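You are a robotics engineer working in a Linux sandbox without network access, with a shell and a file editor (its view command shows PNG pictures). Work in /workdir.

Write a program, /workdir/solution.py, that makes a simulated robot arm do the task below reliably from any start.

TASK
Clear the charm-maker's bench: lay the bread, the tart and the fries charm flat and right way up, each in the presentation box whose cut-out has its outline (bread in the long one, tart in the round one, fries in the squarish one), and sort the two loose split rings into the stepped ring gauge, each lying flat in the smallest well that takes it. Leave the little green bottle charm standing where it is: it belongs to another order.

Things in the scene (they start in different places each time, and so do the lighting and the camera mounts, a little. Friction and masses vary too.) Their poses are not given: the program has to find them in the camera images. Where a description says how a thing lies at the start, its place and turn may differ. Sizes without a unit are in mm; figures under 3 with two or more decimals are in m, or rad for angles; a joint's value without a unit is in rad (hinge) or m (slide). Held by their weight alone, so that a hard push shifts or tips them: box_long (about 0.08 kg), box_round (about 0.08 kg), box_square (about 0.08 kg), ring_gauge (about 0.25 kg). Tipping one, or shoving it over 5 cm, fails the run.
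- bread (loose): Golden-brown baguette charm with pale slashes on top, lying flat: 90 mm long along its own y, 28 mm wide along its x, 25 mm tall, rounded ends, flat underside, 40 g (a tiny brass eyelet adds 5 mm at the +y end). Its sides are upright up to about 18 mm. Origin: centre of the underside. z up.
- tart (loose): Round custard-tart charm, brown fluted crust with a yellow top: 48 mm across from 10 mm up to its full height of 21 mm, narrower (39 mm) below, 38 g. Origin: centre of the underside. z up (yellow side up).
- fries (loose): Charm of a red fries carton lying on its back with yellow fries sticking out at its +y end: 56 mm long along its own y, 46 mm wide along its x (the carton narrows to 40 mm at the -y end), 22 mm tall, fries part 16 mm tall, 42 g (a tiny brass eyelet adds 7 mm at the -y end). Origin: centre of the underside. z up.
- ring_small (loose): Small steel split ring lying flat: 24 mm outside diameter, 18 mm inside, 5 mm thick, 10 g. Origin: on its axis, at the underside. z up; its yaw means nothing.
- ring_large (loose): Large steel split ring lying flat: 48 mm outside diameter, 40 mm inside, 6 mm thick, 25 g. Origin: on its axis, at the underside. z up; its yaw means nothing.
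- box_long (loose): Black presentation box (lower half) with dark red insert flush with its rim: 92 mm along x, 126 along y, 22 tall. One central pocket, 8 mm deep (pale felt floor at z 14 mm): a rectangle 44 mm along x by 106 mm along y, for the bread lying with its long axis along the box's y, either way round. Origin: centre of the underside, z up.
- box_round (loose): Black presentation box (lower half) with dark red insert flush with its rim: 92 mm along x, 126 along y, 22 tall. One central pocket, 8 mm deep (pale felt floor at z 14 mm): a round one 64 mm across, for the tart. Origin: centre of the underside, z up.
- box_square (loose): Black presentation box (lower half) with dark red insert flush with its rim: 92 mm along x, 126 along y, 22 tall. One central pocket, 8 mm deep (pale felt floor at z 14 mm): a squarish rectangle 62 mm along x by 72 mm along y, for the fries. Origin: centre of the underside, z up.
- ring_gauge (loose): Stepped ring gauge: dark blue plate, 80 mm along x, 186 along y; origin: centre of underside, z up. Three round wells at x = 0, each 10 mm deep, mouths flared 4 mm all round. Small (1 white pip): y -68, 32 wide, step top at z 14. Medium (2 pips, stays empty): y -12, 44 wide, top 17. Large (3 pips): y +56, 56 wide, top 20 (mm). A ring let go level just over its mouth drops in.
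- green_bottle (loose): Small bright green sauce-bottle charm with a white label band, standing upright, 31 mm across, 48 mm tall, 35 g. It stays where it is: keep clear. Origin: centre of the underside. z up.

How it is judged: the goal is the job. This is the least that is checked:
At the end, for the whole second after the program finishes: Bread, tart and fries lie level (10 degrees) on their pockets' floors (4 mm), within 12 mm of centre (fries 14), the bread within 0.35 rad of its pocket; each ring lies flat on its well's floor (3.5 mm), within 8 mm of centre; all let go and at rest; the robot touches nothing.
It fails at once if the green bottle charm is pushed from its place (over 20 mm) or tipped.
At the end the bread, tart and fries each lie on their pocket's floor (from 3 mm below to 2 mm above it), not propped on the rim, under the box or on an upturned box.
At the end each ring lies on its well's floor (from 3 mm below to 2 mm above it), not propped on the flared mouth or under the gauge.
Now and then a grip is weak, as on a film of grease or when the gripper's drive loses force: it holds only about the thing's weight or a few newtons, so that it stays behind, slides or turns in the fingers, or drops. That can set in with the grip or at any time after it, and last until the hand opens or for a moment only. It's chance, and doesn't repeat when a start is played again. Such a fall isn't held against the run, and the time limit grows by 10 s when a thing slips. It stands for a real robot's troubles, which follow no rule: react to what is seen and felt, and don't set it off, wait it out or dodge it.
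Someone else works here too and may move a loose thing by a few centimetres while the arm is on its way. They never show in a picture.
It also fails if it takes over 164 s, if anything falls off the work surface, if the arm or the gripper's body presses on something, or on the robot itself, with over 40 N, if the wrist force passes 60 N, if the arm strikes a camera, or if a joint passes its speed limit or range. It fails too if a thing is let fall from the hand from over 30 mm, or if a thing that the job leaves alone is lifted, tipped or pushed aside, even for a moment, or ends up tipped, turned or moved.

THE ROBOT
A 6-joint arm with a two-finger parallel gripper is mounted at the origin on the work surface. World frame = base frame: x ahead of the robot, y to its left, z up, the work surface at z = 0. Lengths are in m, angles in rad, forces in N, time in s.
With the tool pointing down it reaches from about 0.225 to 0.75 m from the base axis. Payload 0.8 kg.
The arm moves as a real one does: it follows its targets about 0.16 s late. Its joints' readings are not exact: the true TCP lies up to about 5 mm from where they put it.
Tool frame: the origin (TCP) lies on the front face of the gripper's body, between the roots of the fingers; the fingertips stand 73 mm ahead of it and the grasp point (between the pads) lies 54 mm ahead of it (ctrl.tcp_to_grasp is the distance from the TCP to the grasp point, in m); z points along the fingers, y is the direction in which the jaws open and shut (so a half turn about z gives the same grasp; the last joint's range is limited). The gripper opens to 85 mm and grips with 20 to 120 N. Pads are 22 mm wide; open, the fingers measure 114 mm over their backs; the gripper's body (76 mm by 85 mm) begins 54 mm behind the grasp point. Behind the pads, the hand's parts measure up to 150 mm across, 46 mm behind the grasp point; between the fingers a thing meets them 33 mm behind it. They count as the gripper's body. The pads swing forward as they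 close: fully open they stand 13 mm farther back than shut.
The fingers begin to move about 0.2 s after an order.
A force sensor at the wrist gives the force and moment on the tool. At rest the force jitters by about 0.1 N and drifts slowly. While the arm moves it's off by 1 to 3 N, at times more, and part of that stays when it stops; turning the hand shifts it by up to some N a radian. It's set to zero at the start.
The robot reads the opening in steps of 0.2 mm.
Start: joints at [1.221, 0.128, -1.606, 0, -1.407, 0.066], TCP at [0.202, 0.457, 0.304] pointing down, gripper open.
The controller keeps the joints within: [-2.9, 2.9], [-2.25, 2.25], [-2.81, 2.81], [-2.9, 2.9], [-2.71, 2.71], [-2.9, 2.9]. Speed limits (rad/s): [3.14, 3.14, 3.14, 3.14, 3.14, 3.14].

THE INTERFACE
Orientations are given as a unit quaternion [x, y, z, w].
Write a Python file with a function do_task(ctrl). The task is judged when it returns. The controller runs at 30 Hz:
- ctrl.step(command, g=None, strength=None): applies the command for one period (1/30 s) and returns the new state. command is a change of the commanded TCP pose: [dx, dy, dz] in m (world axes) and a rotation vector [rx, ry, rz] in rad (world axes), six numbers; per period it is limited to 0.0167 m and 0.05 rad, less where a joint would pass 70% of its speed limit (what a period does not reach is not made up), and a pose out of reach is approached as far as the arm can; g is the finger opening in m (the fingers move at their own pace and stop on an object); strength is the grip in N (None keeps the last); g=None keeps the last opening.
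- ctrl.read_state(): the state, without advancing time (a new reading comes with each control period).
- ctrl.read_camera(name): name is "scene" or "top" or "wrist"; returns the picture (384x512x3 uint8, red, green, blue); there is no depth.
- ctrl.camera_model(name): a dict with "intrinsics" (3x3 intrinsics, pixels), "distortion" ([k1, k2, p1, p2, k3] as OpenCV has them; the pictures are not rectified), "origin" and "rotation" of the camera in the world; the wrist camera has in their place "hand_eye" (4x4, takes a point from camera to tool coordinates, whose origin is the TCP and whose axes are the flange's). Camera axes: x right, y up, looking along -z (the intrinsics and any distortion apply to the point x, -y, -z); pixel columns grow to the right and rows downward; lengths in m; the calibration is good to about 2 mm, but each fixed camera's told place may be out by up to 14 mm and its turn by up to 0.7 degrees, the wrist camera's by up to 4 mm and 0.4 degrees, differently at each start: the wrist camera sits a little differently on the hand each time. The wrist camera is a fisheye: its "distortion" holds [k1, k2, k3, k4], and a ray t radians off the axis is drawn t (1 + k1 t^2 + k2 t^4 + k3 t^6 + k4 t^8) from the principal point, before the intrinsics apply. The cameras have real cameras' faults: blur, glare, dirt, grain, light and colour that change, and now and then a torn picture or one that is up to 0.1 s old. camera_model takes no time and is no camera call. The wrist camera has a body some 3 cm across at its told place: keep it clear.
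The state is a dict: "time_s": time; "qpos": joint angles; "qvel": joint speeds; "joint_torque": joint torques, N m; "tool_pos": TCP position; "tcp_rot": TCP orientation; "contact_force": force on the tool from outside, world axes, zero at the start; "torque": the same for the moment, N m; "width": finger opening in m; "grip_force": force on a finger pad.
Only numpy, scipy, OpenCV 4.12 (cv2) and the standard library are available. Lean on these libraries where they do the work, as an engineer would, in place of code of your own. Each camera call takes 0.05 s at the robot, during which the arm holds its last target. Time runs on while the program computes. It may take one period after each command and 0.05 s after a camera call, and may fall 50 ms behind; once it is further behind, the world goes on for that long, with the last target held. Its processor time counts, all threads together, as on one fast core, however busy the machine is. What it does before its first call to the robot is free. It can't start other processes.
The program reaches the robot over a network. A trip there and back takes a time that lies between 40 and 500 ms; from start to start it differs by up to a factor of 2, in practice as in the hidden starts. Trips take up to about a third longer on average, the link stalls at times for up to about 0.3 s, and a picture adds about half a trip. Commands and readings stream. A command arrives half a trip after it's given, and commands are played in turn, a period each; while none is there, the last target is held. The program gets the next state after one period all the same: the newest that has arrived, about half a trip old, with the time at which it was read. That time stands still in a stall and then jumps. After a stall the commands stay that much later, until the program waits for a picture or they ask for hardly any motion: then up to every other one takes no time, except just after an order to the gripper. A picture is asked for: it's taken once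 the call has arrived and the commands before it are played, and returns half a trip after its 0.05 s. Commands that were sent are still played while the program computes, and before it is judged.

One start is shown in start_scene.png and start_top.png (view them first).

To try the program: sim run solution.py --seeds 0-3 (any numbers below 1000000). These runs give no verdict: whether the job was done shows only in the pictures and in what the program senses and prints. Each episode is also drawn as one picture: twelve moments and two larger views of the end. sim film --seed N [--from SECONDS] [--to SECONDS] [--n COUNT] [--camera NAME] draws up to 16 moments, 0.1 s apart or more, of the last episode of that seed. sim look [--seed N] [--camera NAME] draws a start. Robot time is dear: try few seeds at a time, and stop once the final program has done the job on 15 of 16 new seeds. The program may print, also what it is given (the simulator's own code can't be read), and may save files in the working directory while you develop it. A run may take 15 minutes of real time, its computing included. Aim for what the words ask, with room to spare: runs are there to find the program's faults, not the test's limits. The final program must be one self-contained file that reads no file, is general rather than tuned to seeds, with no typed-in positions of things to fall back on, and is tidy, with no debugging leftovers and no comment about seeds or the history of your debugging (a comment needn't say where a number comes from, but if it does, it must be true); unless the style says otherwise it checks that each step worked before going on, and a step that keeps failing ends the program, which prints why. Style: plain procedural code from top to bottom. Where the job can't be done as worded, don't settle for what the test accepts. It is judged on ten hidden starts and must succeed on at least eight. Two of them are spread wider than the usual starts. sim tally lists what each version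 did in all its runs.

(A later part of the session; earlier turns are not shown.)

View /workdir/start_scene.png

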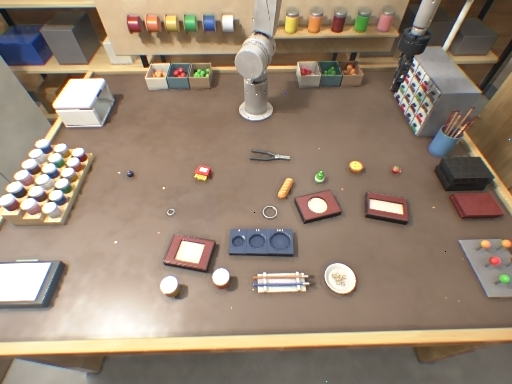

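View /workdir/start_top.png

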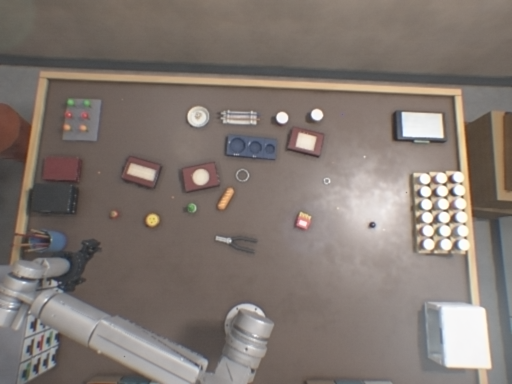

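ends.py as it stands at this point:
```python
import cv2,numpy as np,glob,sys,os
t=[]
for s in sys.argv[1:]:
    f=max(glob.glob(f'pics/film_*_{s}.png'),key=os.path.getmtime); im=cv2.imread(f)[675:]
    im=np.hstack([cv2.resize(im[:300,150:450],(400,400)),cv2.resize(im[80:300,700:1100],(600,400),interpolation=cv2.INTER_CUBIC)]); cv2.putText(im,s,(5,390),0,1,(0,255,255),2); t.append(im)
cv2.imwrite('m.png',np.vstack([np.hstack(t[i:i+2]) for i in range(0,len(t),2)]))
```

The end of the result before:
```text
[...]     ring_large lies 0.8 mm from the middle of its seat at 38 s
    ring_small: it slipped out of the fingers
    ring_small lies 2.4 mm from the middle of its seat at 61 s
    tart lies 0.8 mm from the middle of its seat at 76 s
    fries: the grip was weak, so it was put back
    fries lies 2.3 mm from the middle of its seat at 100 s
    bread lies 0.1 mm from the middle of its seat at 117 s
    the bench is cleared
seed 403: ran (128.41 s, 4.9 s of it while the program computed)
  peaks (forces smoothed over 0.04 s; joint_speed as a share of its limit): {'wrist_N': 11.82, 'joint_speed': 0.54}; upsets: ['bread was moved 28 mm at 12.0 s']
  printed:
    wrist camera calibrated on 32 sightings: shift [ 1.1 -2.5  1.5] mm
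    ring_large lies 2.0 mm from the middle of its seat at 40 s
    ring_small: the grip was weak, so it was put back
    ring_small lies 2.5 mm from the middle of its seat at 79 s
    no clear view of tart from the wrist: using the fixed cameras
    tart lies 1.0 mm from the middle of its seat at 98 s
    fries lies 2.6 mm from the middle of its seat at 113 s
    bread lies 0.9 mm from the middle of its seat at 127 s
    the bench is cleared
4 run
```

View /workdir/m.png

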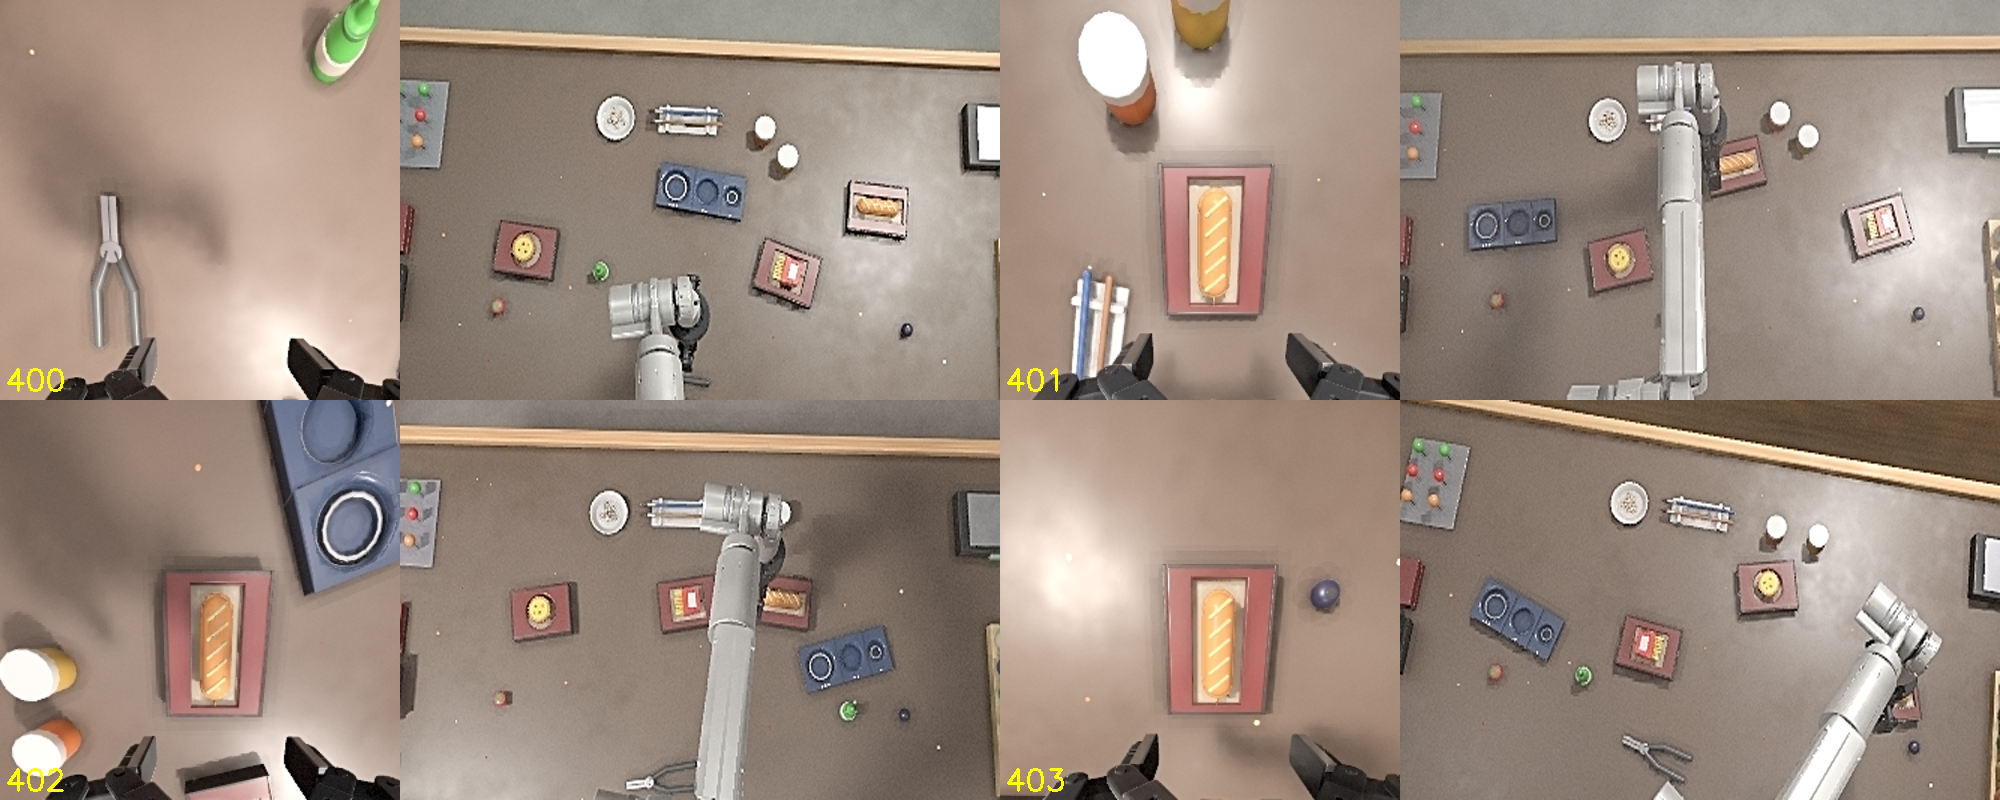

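```bash
cd /workdir && sim run solution.py --seeds 404-409 | grep -v "drawn"; python3 ends.py 404 405 406 407 408 409
```

View /workdir/m.png

```text
seed 404: ran (121.36 s, 6.15 s of it while the program computed)
  peaks (forces smoothed over 0.04 s; joint_speed as a share of its limit): {'wrist_N': 15.52, 'joint_speed': 0.47}; upsets: ['bread was moved 27 mm at 35.2 s']
  printed:
    wrist camera calibrated on 27 sightings: shift [ 0.8 -3.8  1.9] mm
    searching the bench for ring_small
    ring_large lies 1.0 mm from the middle of its seat at 45 s
    ring_small lies 2.5 mm from the middle of its seat at 65 s
    no clear view of tart from the wrist: using the fixed cameras
    tart lies 1.3 mm from the middle of its seat at 88 s
    fries lies 2.2 mm from the middle of its seat at 101 s
    bread lies 1.7 mm from the middle of its seat at 120 s
    the bench is cleared
seed 405: ran (100.76 s, 5.1 s of it while the program computed)
  peaks (forces smoothed over 0.04 s; joint_speed as a share of its limit): {'wrist_N': 10.97, 'joint_speed': 0.43}
  printed:
    wrist camera calibrated on 33 sightings: shift [ 1.9 -1.4  1.6] mm
    ring_large lies 0.9 mm from the middle of its seat at 38 s
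    ring_small lies 1.9 mm from the middle of its seat at 52 s
    tart lies 0.9 mm from the middle of its seat at 66 s
    fries: it slipped out of the fingers
    fries lies 2.2 mm from the middle of its seat at 87 s
    bread lies 0.6 mm from the middle of its seat at 99 s
    the bench is cleared
seed 406: ran (98.14 s, 6.37 s of it while the program computed)
  peaks (forces smoothed over 0.04 s; joint_speed as a share of its limit): {'wrist_N': 15.78, 'joint_speed': 0.52}
  printed:
    wrist camera calibrated on 39 sightings: shift [ 0.6 -2.3 -1.4] mm
    no clear view of ring_gauge from the wrist: using the fixed cameras
    ring_large lies 1.4 mm from the middle of its seat at 40 s
    ring_small lies 1.3 mm from the middle of its seat at 55 s
    tart lies 0.5 mm from the middle of its seat at 70 s
    fries lies 2.4 mm from the middle of its seat at 82 s
    bread lies 0.5 mm from the middle of its seat at 97 s
    the bench is cleared
seed 407: ran (118.33 s, 5.51 s of it while the program computed)
  peaks (forces smoothed over 0.04 s; joint_speed as a share of its limit): {'wrist_N': 12.97, 'joint_speed': 0.62}
  printed:
    wrist camera calibrated on 34 sightings: shift [-0.6  0.1  2. ] mm
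    ring_large lies 1.7 mm from the middle of its seat at 39 s
    ring_small lies 1.3 mm from the middle of its seat at 55 s
    tart lies 0.7 mm from the middle of its seat at 76 s
    fries lies 3.8 mm from the middle of its seat at 91 s
    bread: the grip was weak, so it was put back
    bread lies 1.0 mm from the middle of its seat at 117 s
    the bench is cleared
seed 408: ran (102.72 s, 5.37 s of it while the program computed)
  peaks (forces smoothed over 0.04 s; joint_speed as a share of its limit): {'wrist_N': 14.54, 'joint_speed': 0.54}; upsets: ['bread was moved 26 mm at 18.9 s']
  printed:
    wrist camera calibrated on 37 sightings: shift [4.4 2.5 1. ] mm
    ring_large lies 0.3 mm from the middle of its seat at 38 s
    ring_small lies 0.2 mm from the middle of its seat at 56 s
    tart lies 0.5 mm from the middle of its seat at 70 s
    fries lies 2.8 mm from the middle of its seat at 85 s
    bread lies 2.3 mm from the middle of its seat at 101 s
    the bench is cleared
seed 409: ran (119.97 s, 5.93 s of it while the program computed)
  peaks (forces smoothed over 0.04 s; joint_speed as a share of its limit): {'wrist_N': 13.92, 'joint_speed': 0.47}
  printed:
    wrist camera calibrated on 37 sightings: shift [ 5.7 -0.7  0.5] mm
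    ring_large: the grip was weak, so it was put back
    ring_large: the grip was weak, so it was put back
    ring_large lies 1.2 mm from the middle of its seat at 55 s
    ring_small lies 0.9 mm from the middle of its seat at 70 s
    tart: it slipped out of the fingers
    tart lies 1.5 mm from the middle of its seat at 88 s
    fries lies 2.7 mm from the middle of its seat at 102 s
    bread lies 0.6 mm from the middle of its seat at 119 s
    the bench is cleared
6 run
```

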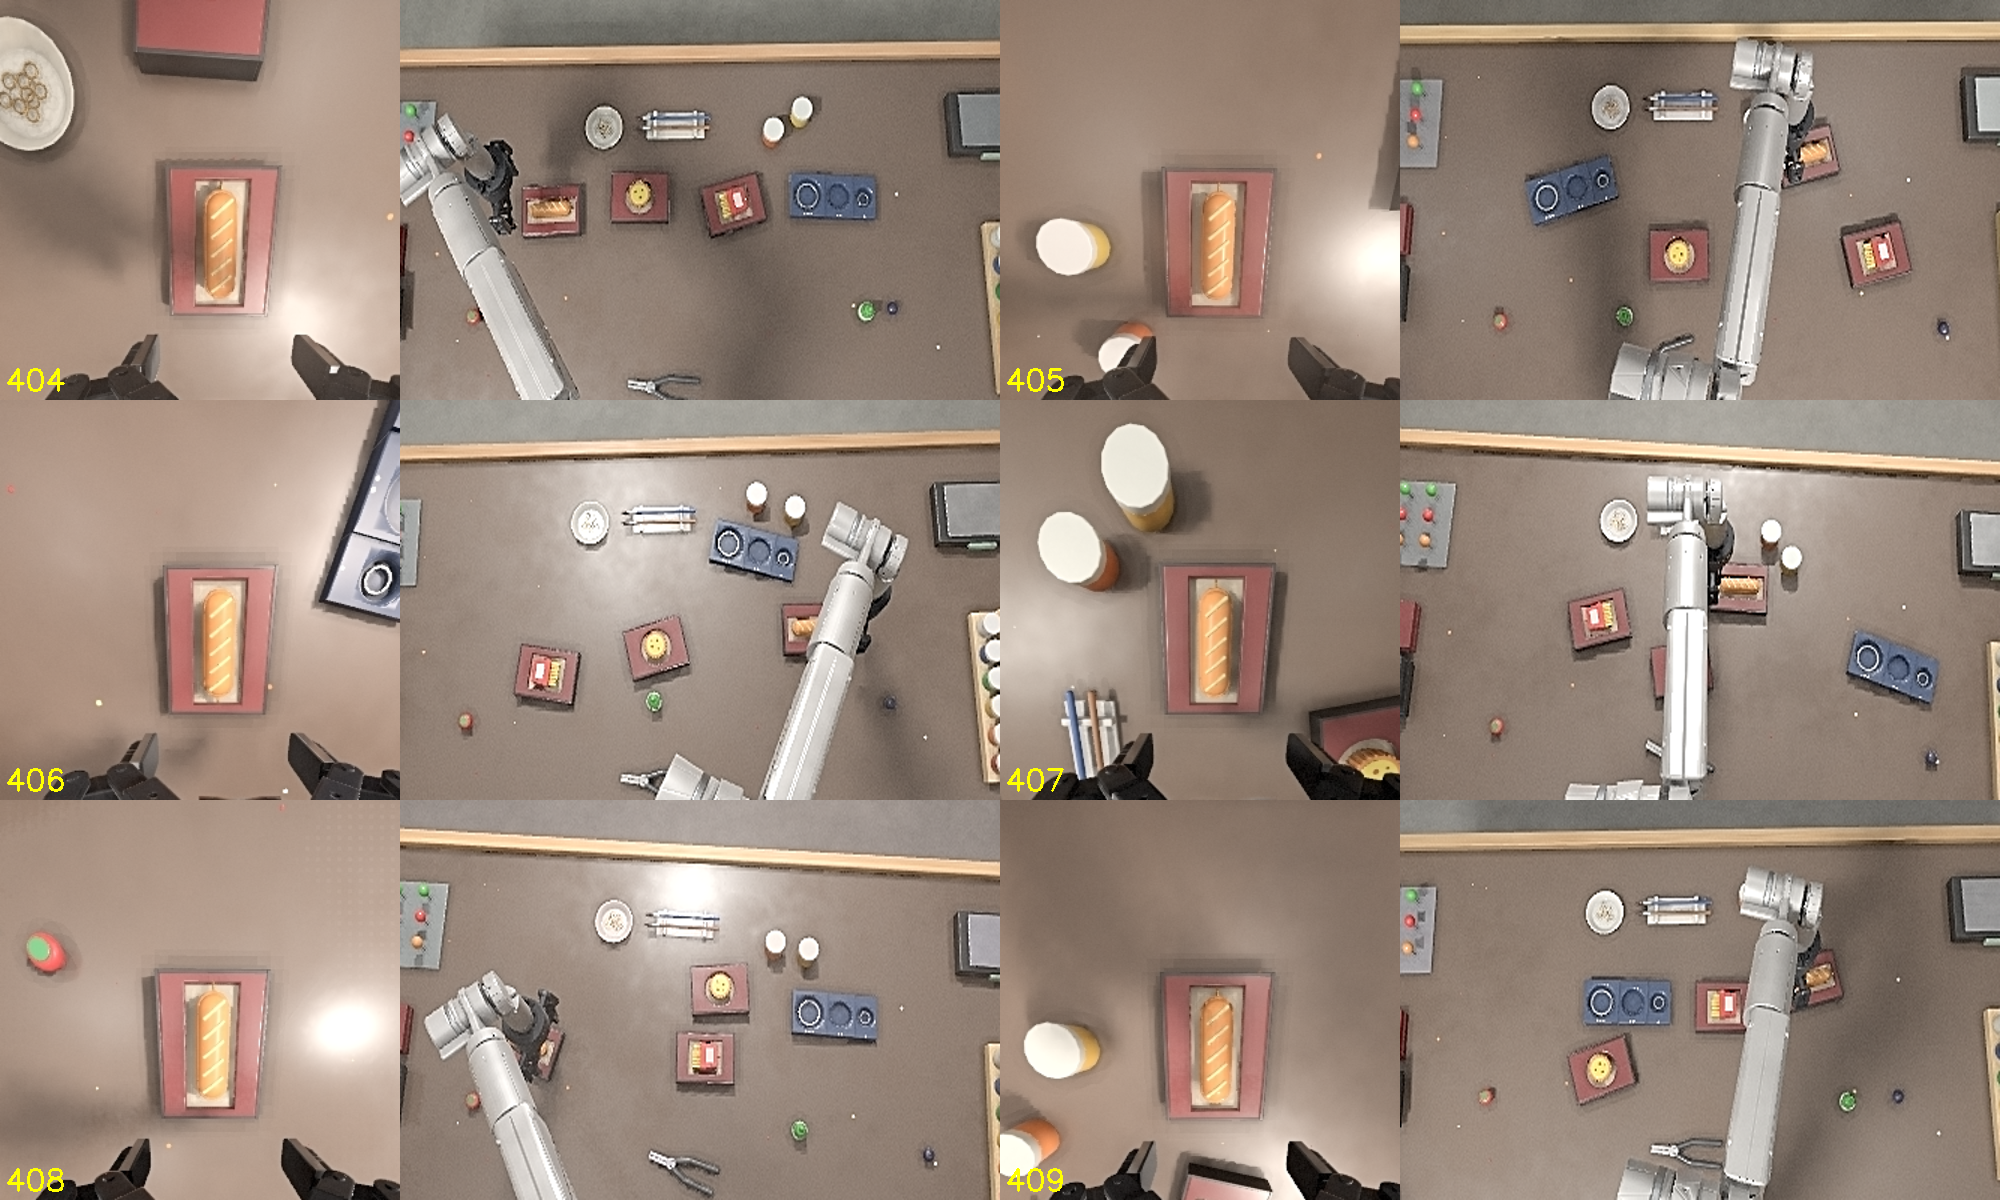

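```bash
cd /workdir && sim run solution.py --seeds 410-415 | grep -v "drawn"; python3 ends.py 410 411 412 413 414 415; sim tally | tail -12
```

View /workdir/m.png

```text
seed 410: ran (103.18 s, 6.88 s of it while the program computed)
  peaks (forces smoothed over 0.04 s; joint_speed as a share of its limit): {'wrist_N': 12.88, 'joint_speed': 0.54}
  printed:
    wrist camera calibrated on 29 sightings: shift [5.1 0.  1.1] mm
    ring_large lies 1.5 mm from the middle of its seat at 38 s
    ring_small lies 1.3 mm from the middle of its seat at 53 s
    tart lies 0.4 mm from the middle of its seat at 69 s
    fries lies 2.3 mm from the middle of its seat at 84 s
    bread lies 0.7 mm from the middle of its seat at 102 s
    the bench is cleared
seed 411: ran (106.31 s, 5.35 s of it while the program computed)
  peaks (forces smoothed over 0.04 s; joint_speed as a share of its limit): {'wrist_N': 11.84, 'joint_speed': 0.58}; upsets: ['bread was moved 29 mm at 11.8 s']
  printed:
    wrist camera calibrated on 37 sightings: shift [ 3.5 -0.1  2.8] mm
    ring_large lies 1.4 mm from the middle of its seat at 35 s
    ring_small lies 3.1 mm from the middle of its seat at 53 s
    tart lies 0.9 mm from the middle of its seat at 72 s
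    fries lies 1.3 mm from the middle of its seat at 86 s
    bread lies 0.4 mm from the middle of its seat at 105 s
    the bench is cleared
seed 412: ran (99.08 s, 5.08 s of it while the program computed)
  peaks (forces smoothed over 0.04 s; joint_speed as a share of its limit): {'wrist_N': 15.32, 'joint_speed': 0.42}
  printed:
    wrist camera calibrated on 39 sightings: shift [0.5 0.3 3.3] mm
    ring_large lies 0.8 mm from the middle of its seat at 35 s
    ring_small lies 2.2 mm from the middle of its seat at 52 s
    tart lies 0.2 mm from the middle of its seat at 66 s
    fries lies 2.6 mm from the middle of its seat at 81 s
    bread lies 0.8 mm from the middle of its seat at 98 s
    the bench is cleared
seed 413: ran (107.68 s, 5.38 s of it while the program computed)
  peaks (forces smoothed over 0.04 s; joint_speed as a share of its limit): {'wrist_N': 13.66, 'joint_speed': 0.43}; upsets: ['bread was moved 29 mm at 12.7 s']
  printed:
    wrist camera calibrated on 29 sightings: shift [ 1.6  0.9 -0.8] mm
    ring_large lies 1.2 mm from the middle of its seat at 39 s
    ring_small lies 0.7 mm from the middle of its seat at 54 s
    tart lies 0.9 mm from the middle of its seat at 74 s
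    fries lies 2.3 mm from the middle of its seat at 89 s
    bread lies 0.4 mm from the middle of its seat at 106 s
    the bench is cleared
seed 414: ran (109.22 s, 5.12 s of it while the program computed)
  peaks (forces smoothed over 0.04 s; joint_speed as a share of its limit): {'wrist_N': 12.21, 'joint_speed': 0.52}
  printed:
    wrist camera calibrated on 32 sightings: shift [2.6 0.4 2.6] mm
    ring_large lies 1.2 mm from the middle of its seat at 40 s
    ring_small lies 0.3 mm from the middle of its seat at 60 s
    tart lies 1.3 mm from the middle of its seat at 75 s
    fries lies 2.0 mm from the middle of its seat at 92 s
    bread lies 0.7 mm from the middle of its seat at 108 s
    the bench is cleared
seed 415: ran (124.88 s, 5.18 s of it while the program computed)
  peaks (forces smoothed over 0.04 s; joint_speed as a share of its limit): {'wrist_N': 15.06, 'joint_speed': 0.47}
  printed:
    wrist camera calibrated on 40 sightings: shift [-0.3  1.1 -1.3] mm
    ring_large: the grip was weak, so it was put back
    ring_large lies 1.5 mm from the middle of its seat at 49 s
    ring_small lies 2.7 mm from the middle of its seat at 71 s
    tart lies 1.3 mm from the middle of its seat at 87 s
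    fries lies 2.4 mm from the middle of its seat at 106 s
    bread lies 1.1 mm from the middle of its seat at 123 s
    the bench is cleared
6 run
version 7, dev_run.py: 4 runs, on seeds 11-14; peak wrist force 16 N, highest fall 6 mm, largest shift of a thing to be left alone 0 mm
version 8, solution.py: 8 runs, on seeds 100-107; peak wrist force 16 N, highest fall 6 mm, largest shift of a thing to be left alone 0 mm
version 9, dev_run.py: 1 runs, on seeds 107; peak wrist force 2 N, highest fall 0 mm, largest shift of a thing to be left alone 0 mm
version 10, solution.py: 17 runs, on seeds 107,200-215; peak wrist force 16 N, highest fall 6 mm, largest shift of a thing to be left alone 0 mm
version 11, dev_run.py: 2 runs, on seeds 213-214; peak wrist force 12 N, highest fall 3 mm, largest shift of a thing to be left alone 0 mm
version 12, dev_run.py: 2 runs, on seeds 213-214; peak wrist force 13 N, highest fall 34 mm, largest shift of a thing to be left alone 0 mm
version 13, dev_run.py: 2 runs, on seeds 213-214; peak wrist force 13 N, highest fall 5 mm, largest shift of a thing to be left alone 0 mm
version 14, solution.py: 4 runs, on seeds 300-303; peak wrist force 44 N, highest fall 6 mm, largest shift of a thing to be left alone 0 mm
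version 15, dev_run.py: 1 runs, on seeds 302; peak wrist force 47 N, highest fall 5 mm, largest shift of a thing to be left alone 0 mm
version 16, dev_run.py: 2 runs, on seeds 302,304; peak wrist force 15 N, highest fall 5 mm, largest shift of a thing to be left alone 0 mm
version 17, solution.py: 4 runs, on seeds 304-307; peak wrist force 15 N, highest fall 5 mm, largest shift of a thing to be left alone 0 mm
version 18, solution.py as it stands: 16 runs, on seeds 400-415; peak wrist force 16 N, highest fall 46 mm, largest shift of a thing to be left alone 0 mm
```

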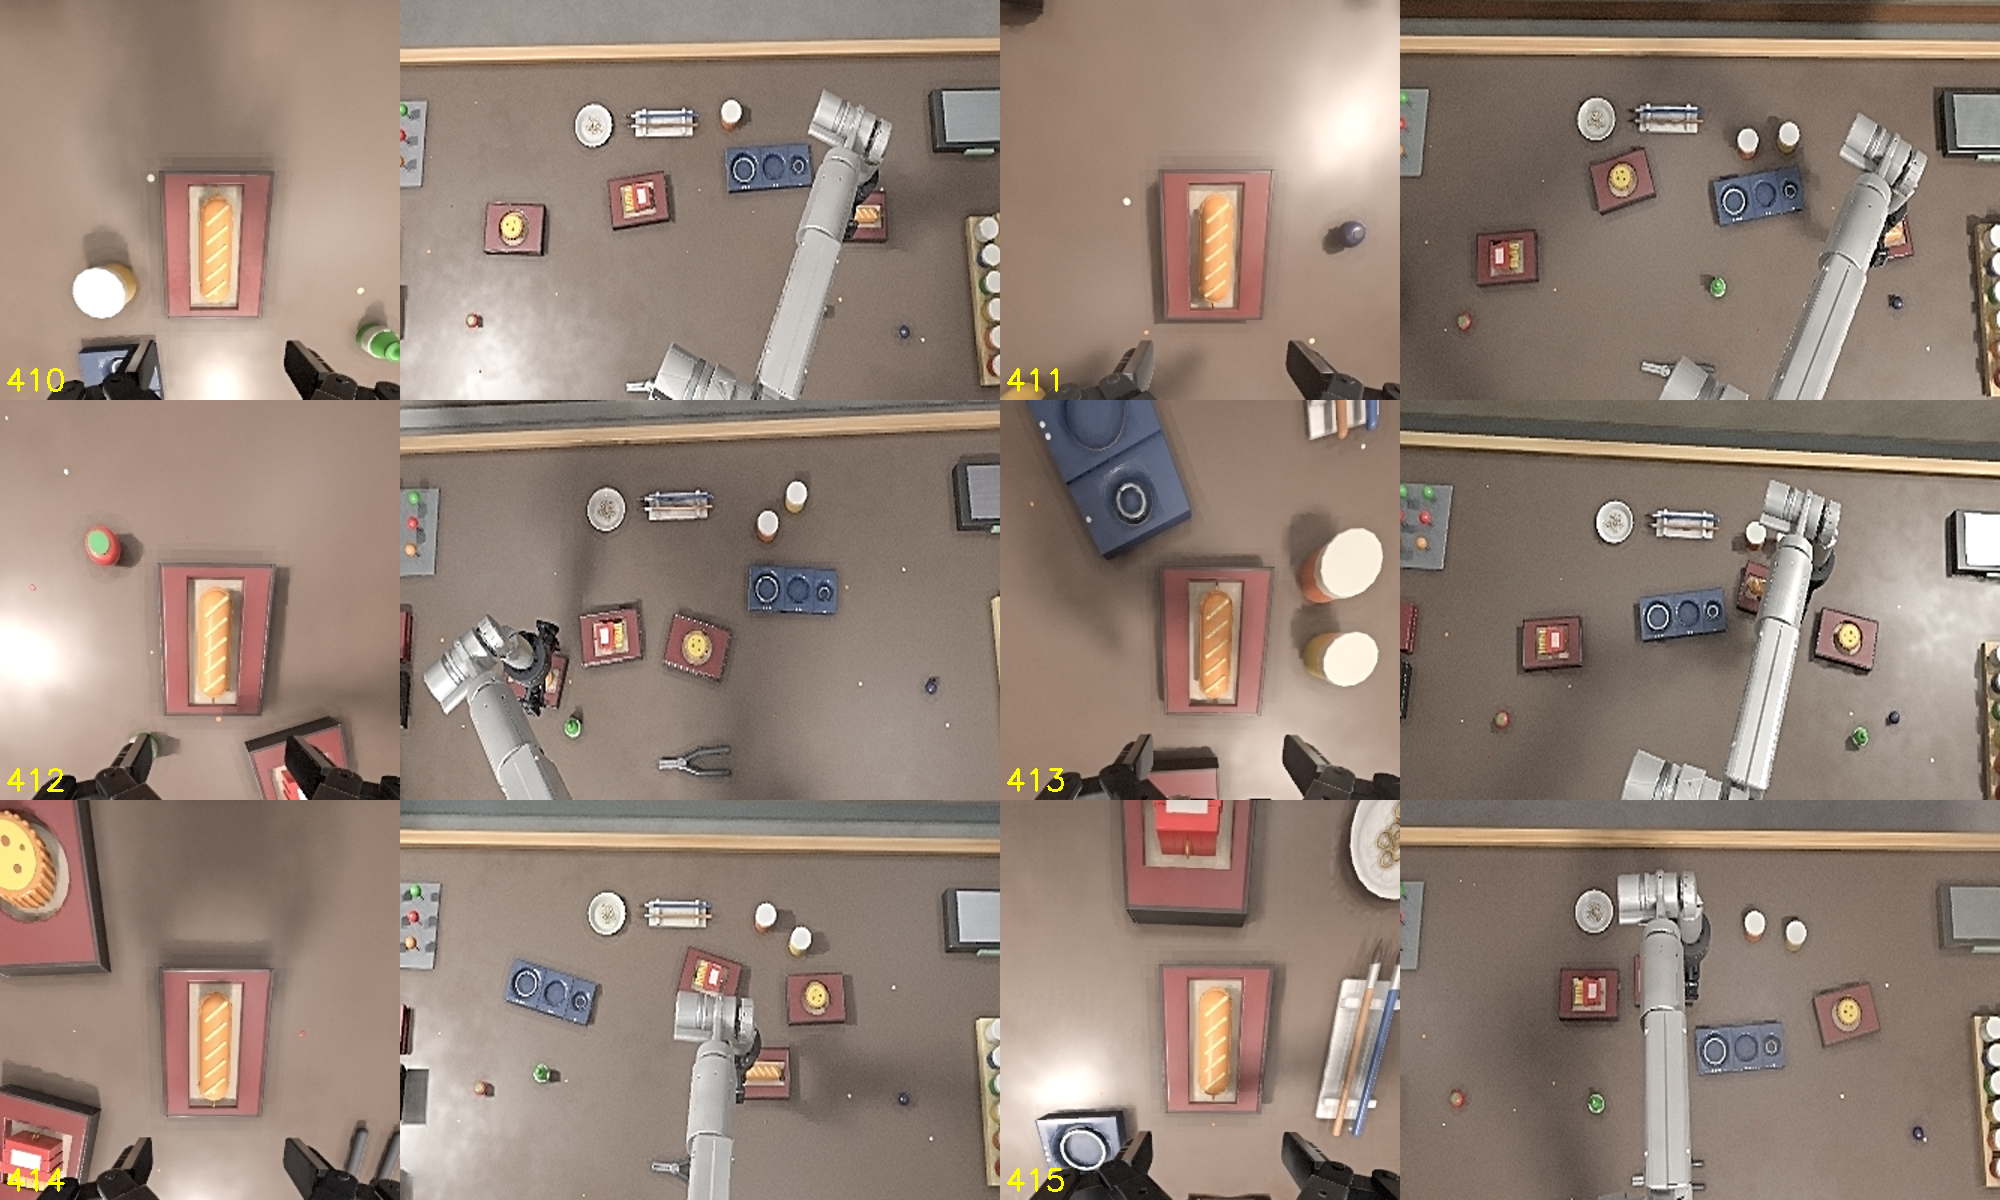

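```bash
cd /workdir && sim tally | head -8; sim film --seed 402 --from 41 --to 49 --n 16 --camera wrist; sim film --seed 405 --from 69 --to 75 --n 16 --camera wrist; sim film --seed 409 --from 73 --to 78 --n 16 --camera wrist
```

```text
versions 1-6: 15 runs
version 7, dev_run.py: 4 runs, on seeds 11-14; peak wrist force 16 N, highest fall 6 mm, largest shift of a thing to be left alone 0 mm
version 8, solution.py: 8 runs, on seeds 100-107; peak wrist force 16 N, highest fall 6 mm, largest shift of a thing to be left alone 0 mm
version 9, dev_run.py: 1 runs, on seeds 107; peak wrist force 2 N, highest fall 0 mm, largest shift of a thing to be left alone 0 mm
version 10, solution.py: 17 runs, on seeds 107,200-215; peak wrist force 16 N, highest fall 6 mm, largest shift of a thing to be left alone 0 mm
version 11, dev_run.py: 2 runs, on seeds 213-214; peak wrist force 12 N, highest fall 3 mm, largest shift of a thing to be left alone 0 mm
version 12, dev_run.py: 2 runs, on seeds 213-214; peak wrist force 13 N, highest fall 34 mm, largest shift of a thing to be left alone 0 mm
version 13, dev_run.py: 2 runs, on seeds 213-214; peak wrist force 13 N, highest fall 5 mm, largest shift of a thing to be left alone 0 mm
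picture: /workdir/pics/part_1_402.png
picture: /workdir/pics/part_2_405.png
picture: /workdir/pics/part_3_409.png
```

View /workdir/pics/part_1_402.png

View /workdir/pics/part_2_405.png

View /workdir/pics/part_3_409.png

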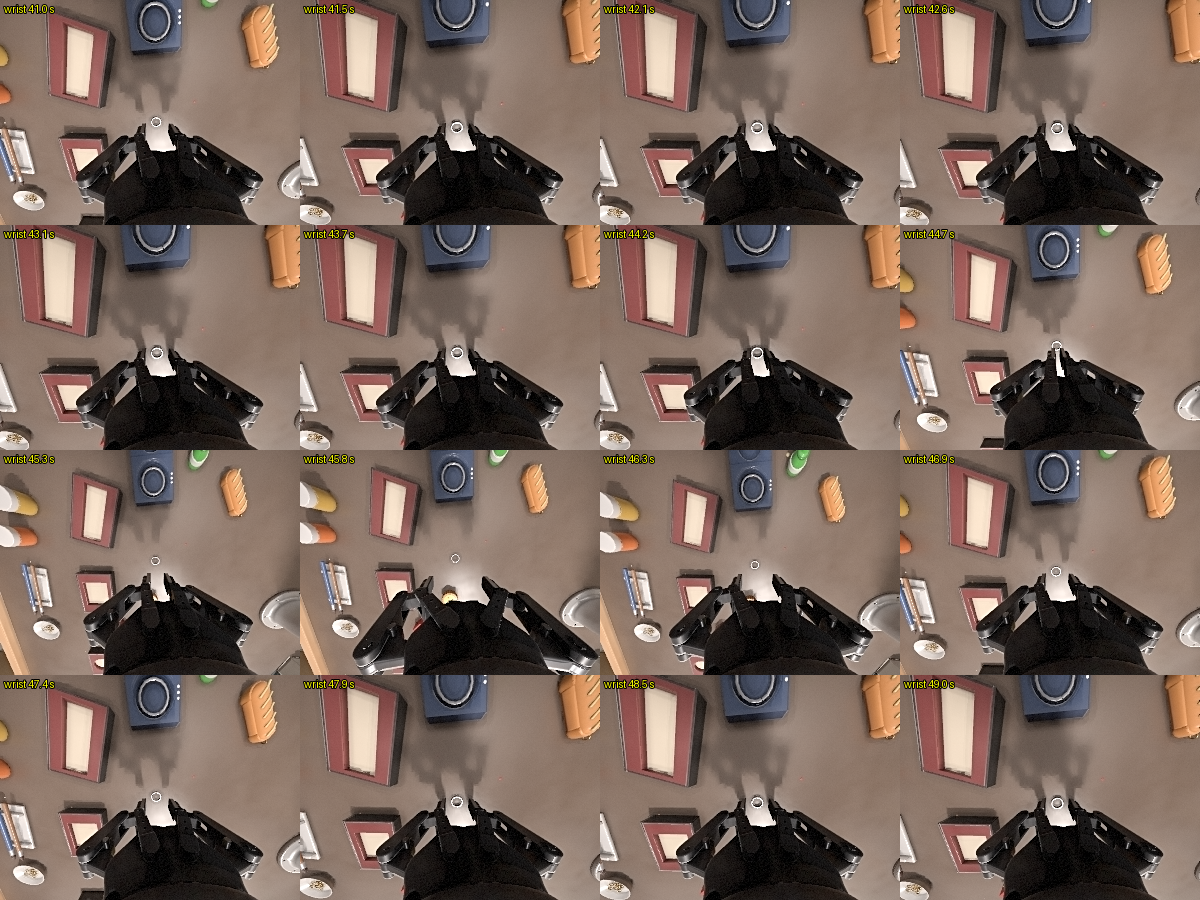

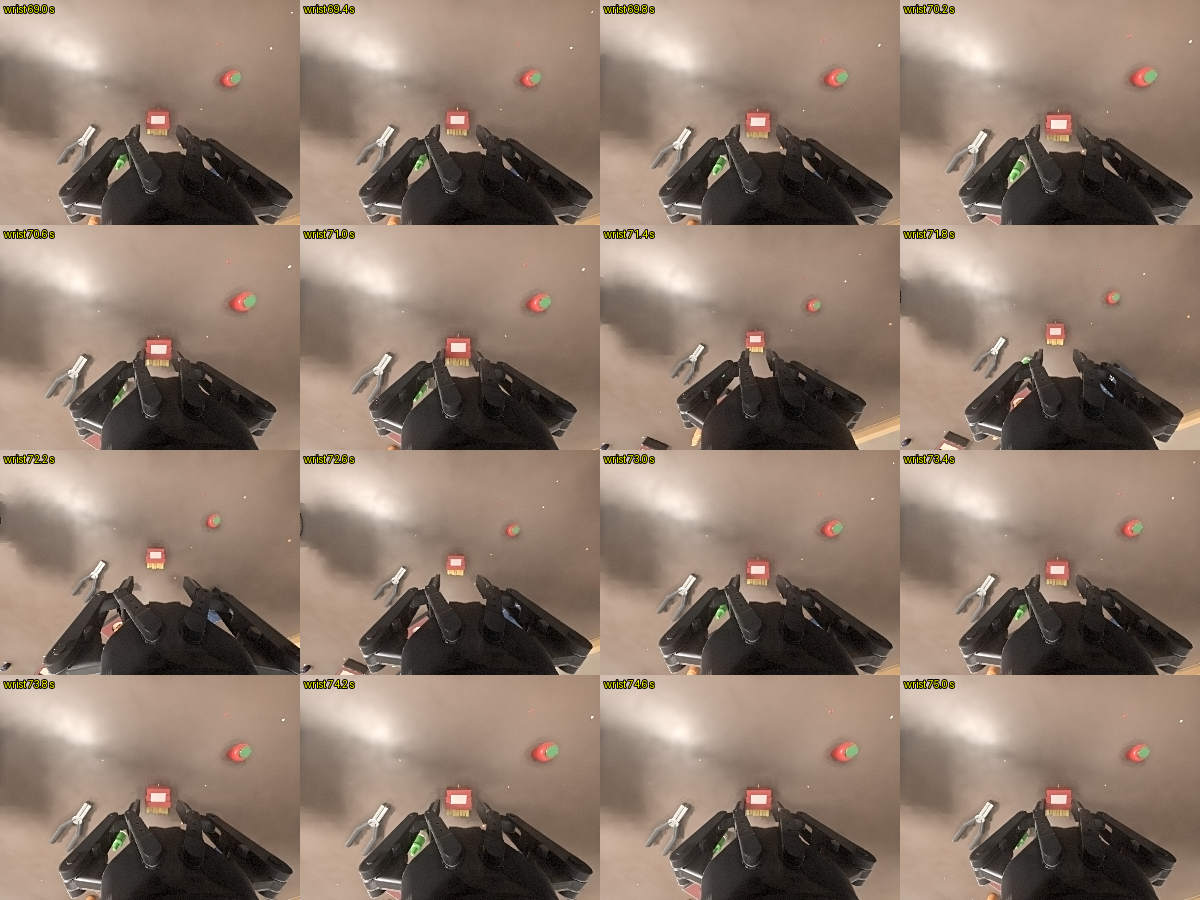

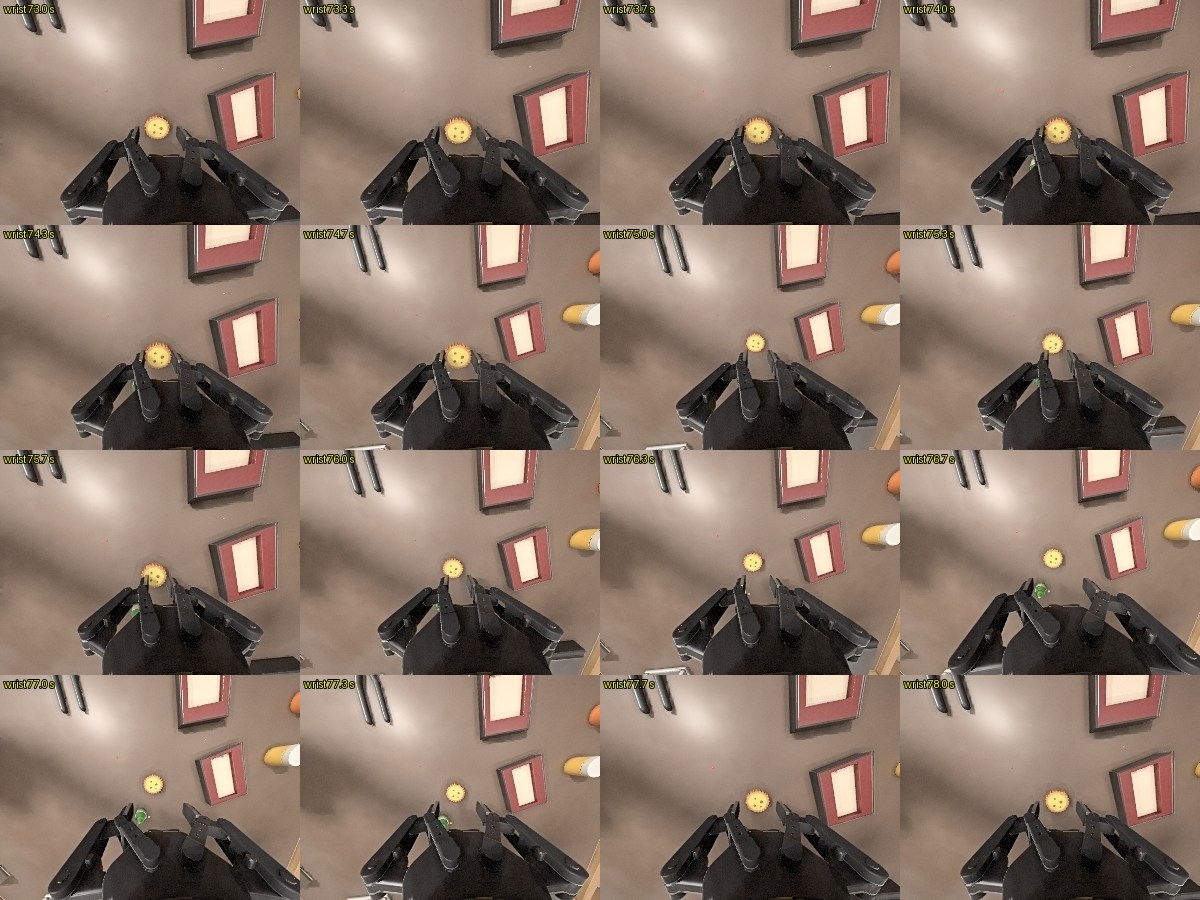

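```bash
cd /workdir && cmp solution.py sol_v5.py && echo unchanged; grep -niE "seed|debug|todo|open\(|pickle" solution.py; python3 - <<'E'
import pickle,numpy as np
for r in (16,17,18,19,20,21):
    L=np.array(pickle.load(open(f'runs/r0{r}.pkl','rb'))['log'])
    for i in range(1,len(L)-12):
        if L[i-1,9]>.2>=L[i,9] and L[i+8,8]<L[i-1,8]-.005: print(r,'grip lost with fingers closing at',round(L[i,0],1),'tcp z',round(L[i,6],3),'width',L[i-1,8],'force before',round(L[i-3,9],1))
E
```

```text
unchanged
19 grip lost with fingers closing at 100.2 tcp z 0.151 width 0.045684 force before 4.0
20 grip lost with fingers closing at 64.5 tcp z 0.094 width 0.047385 force before 4.3
21 grip lost with fingers closing at 126.4 tcp z 0.094 width 0.027945 force before 2.5
```

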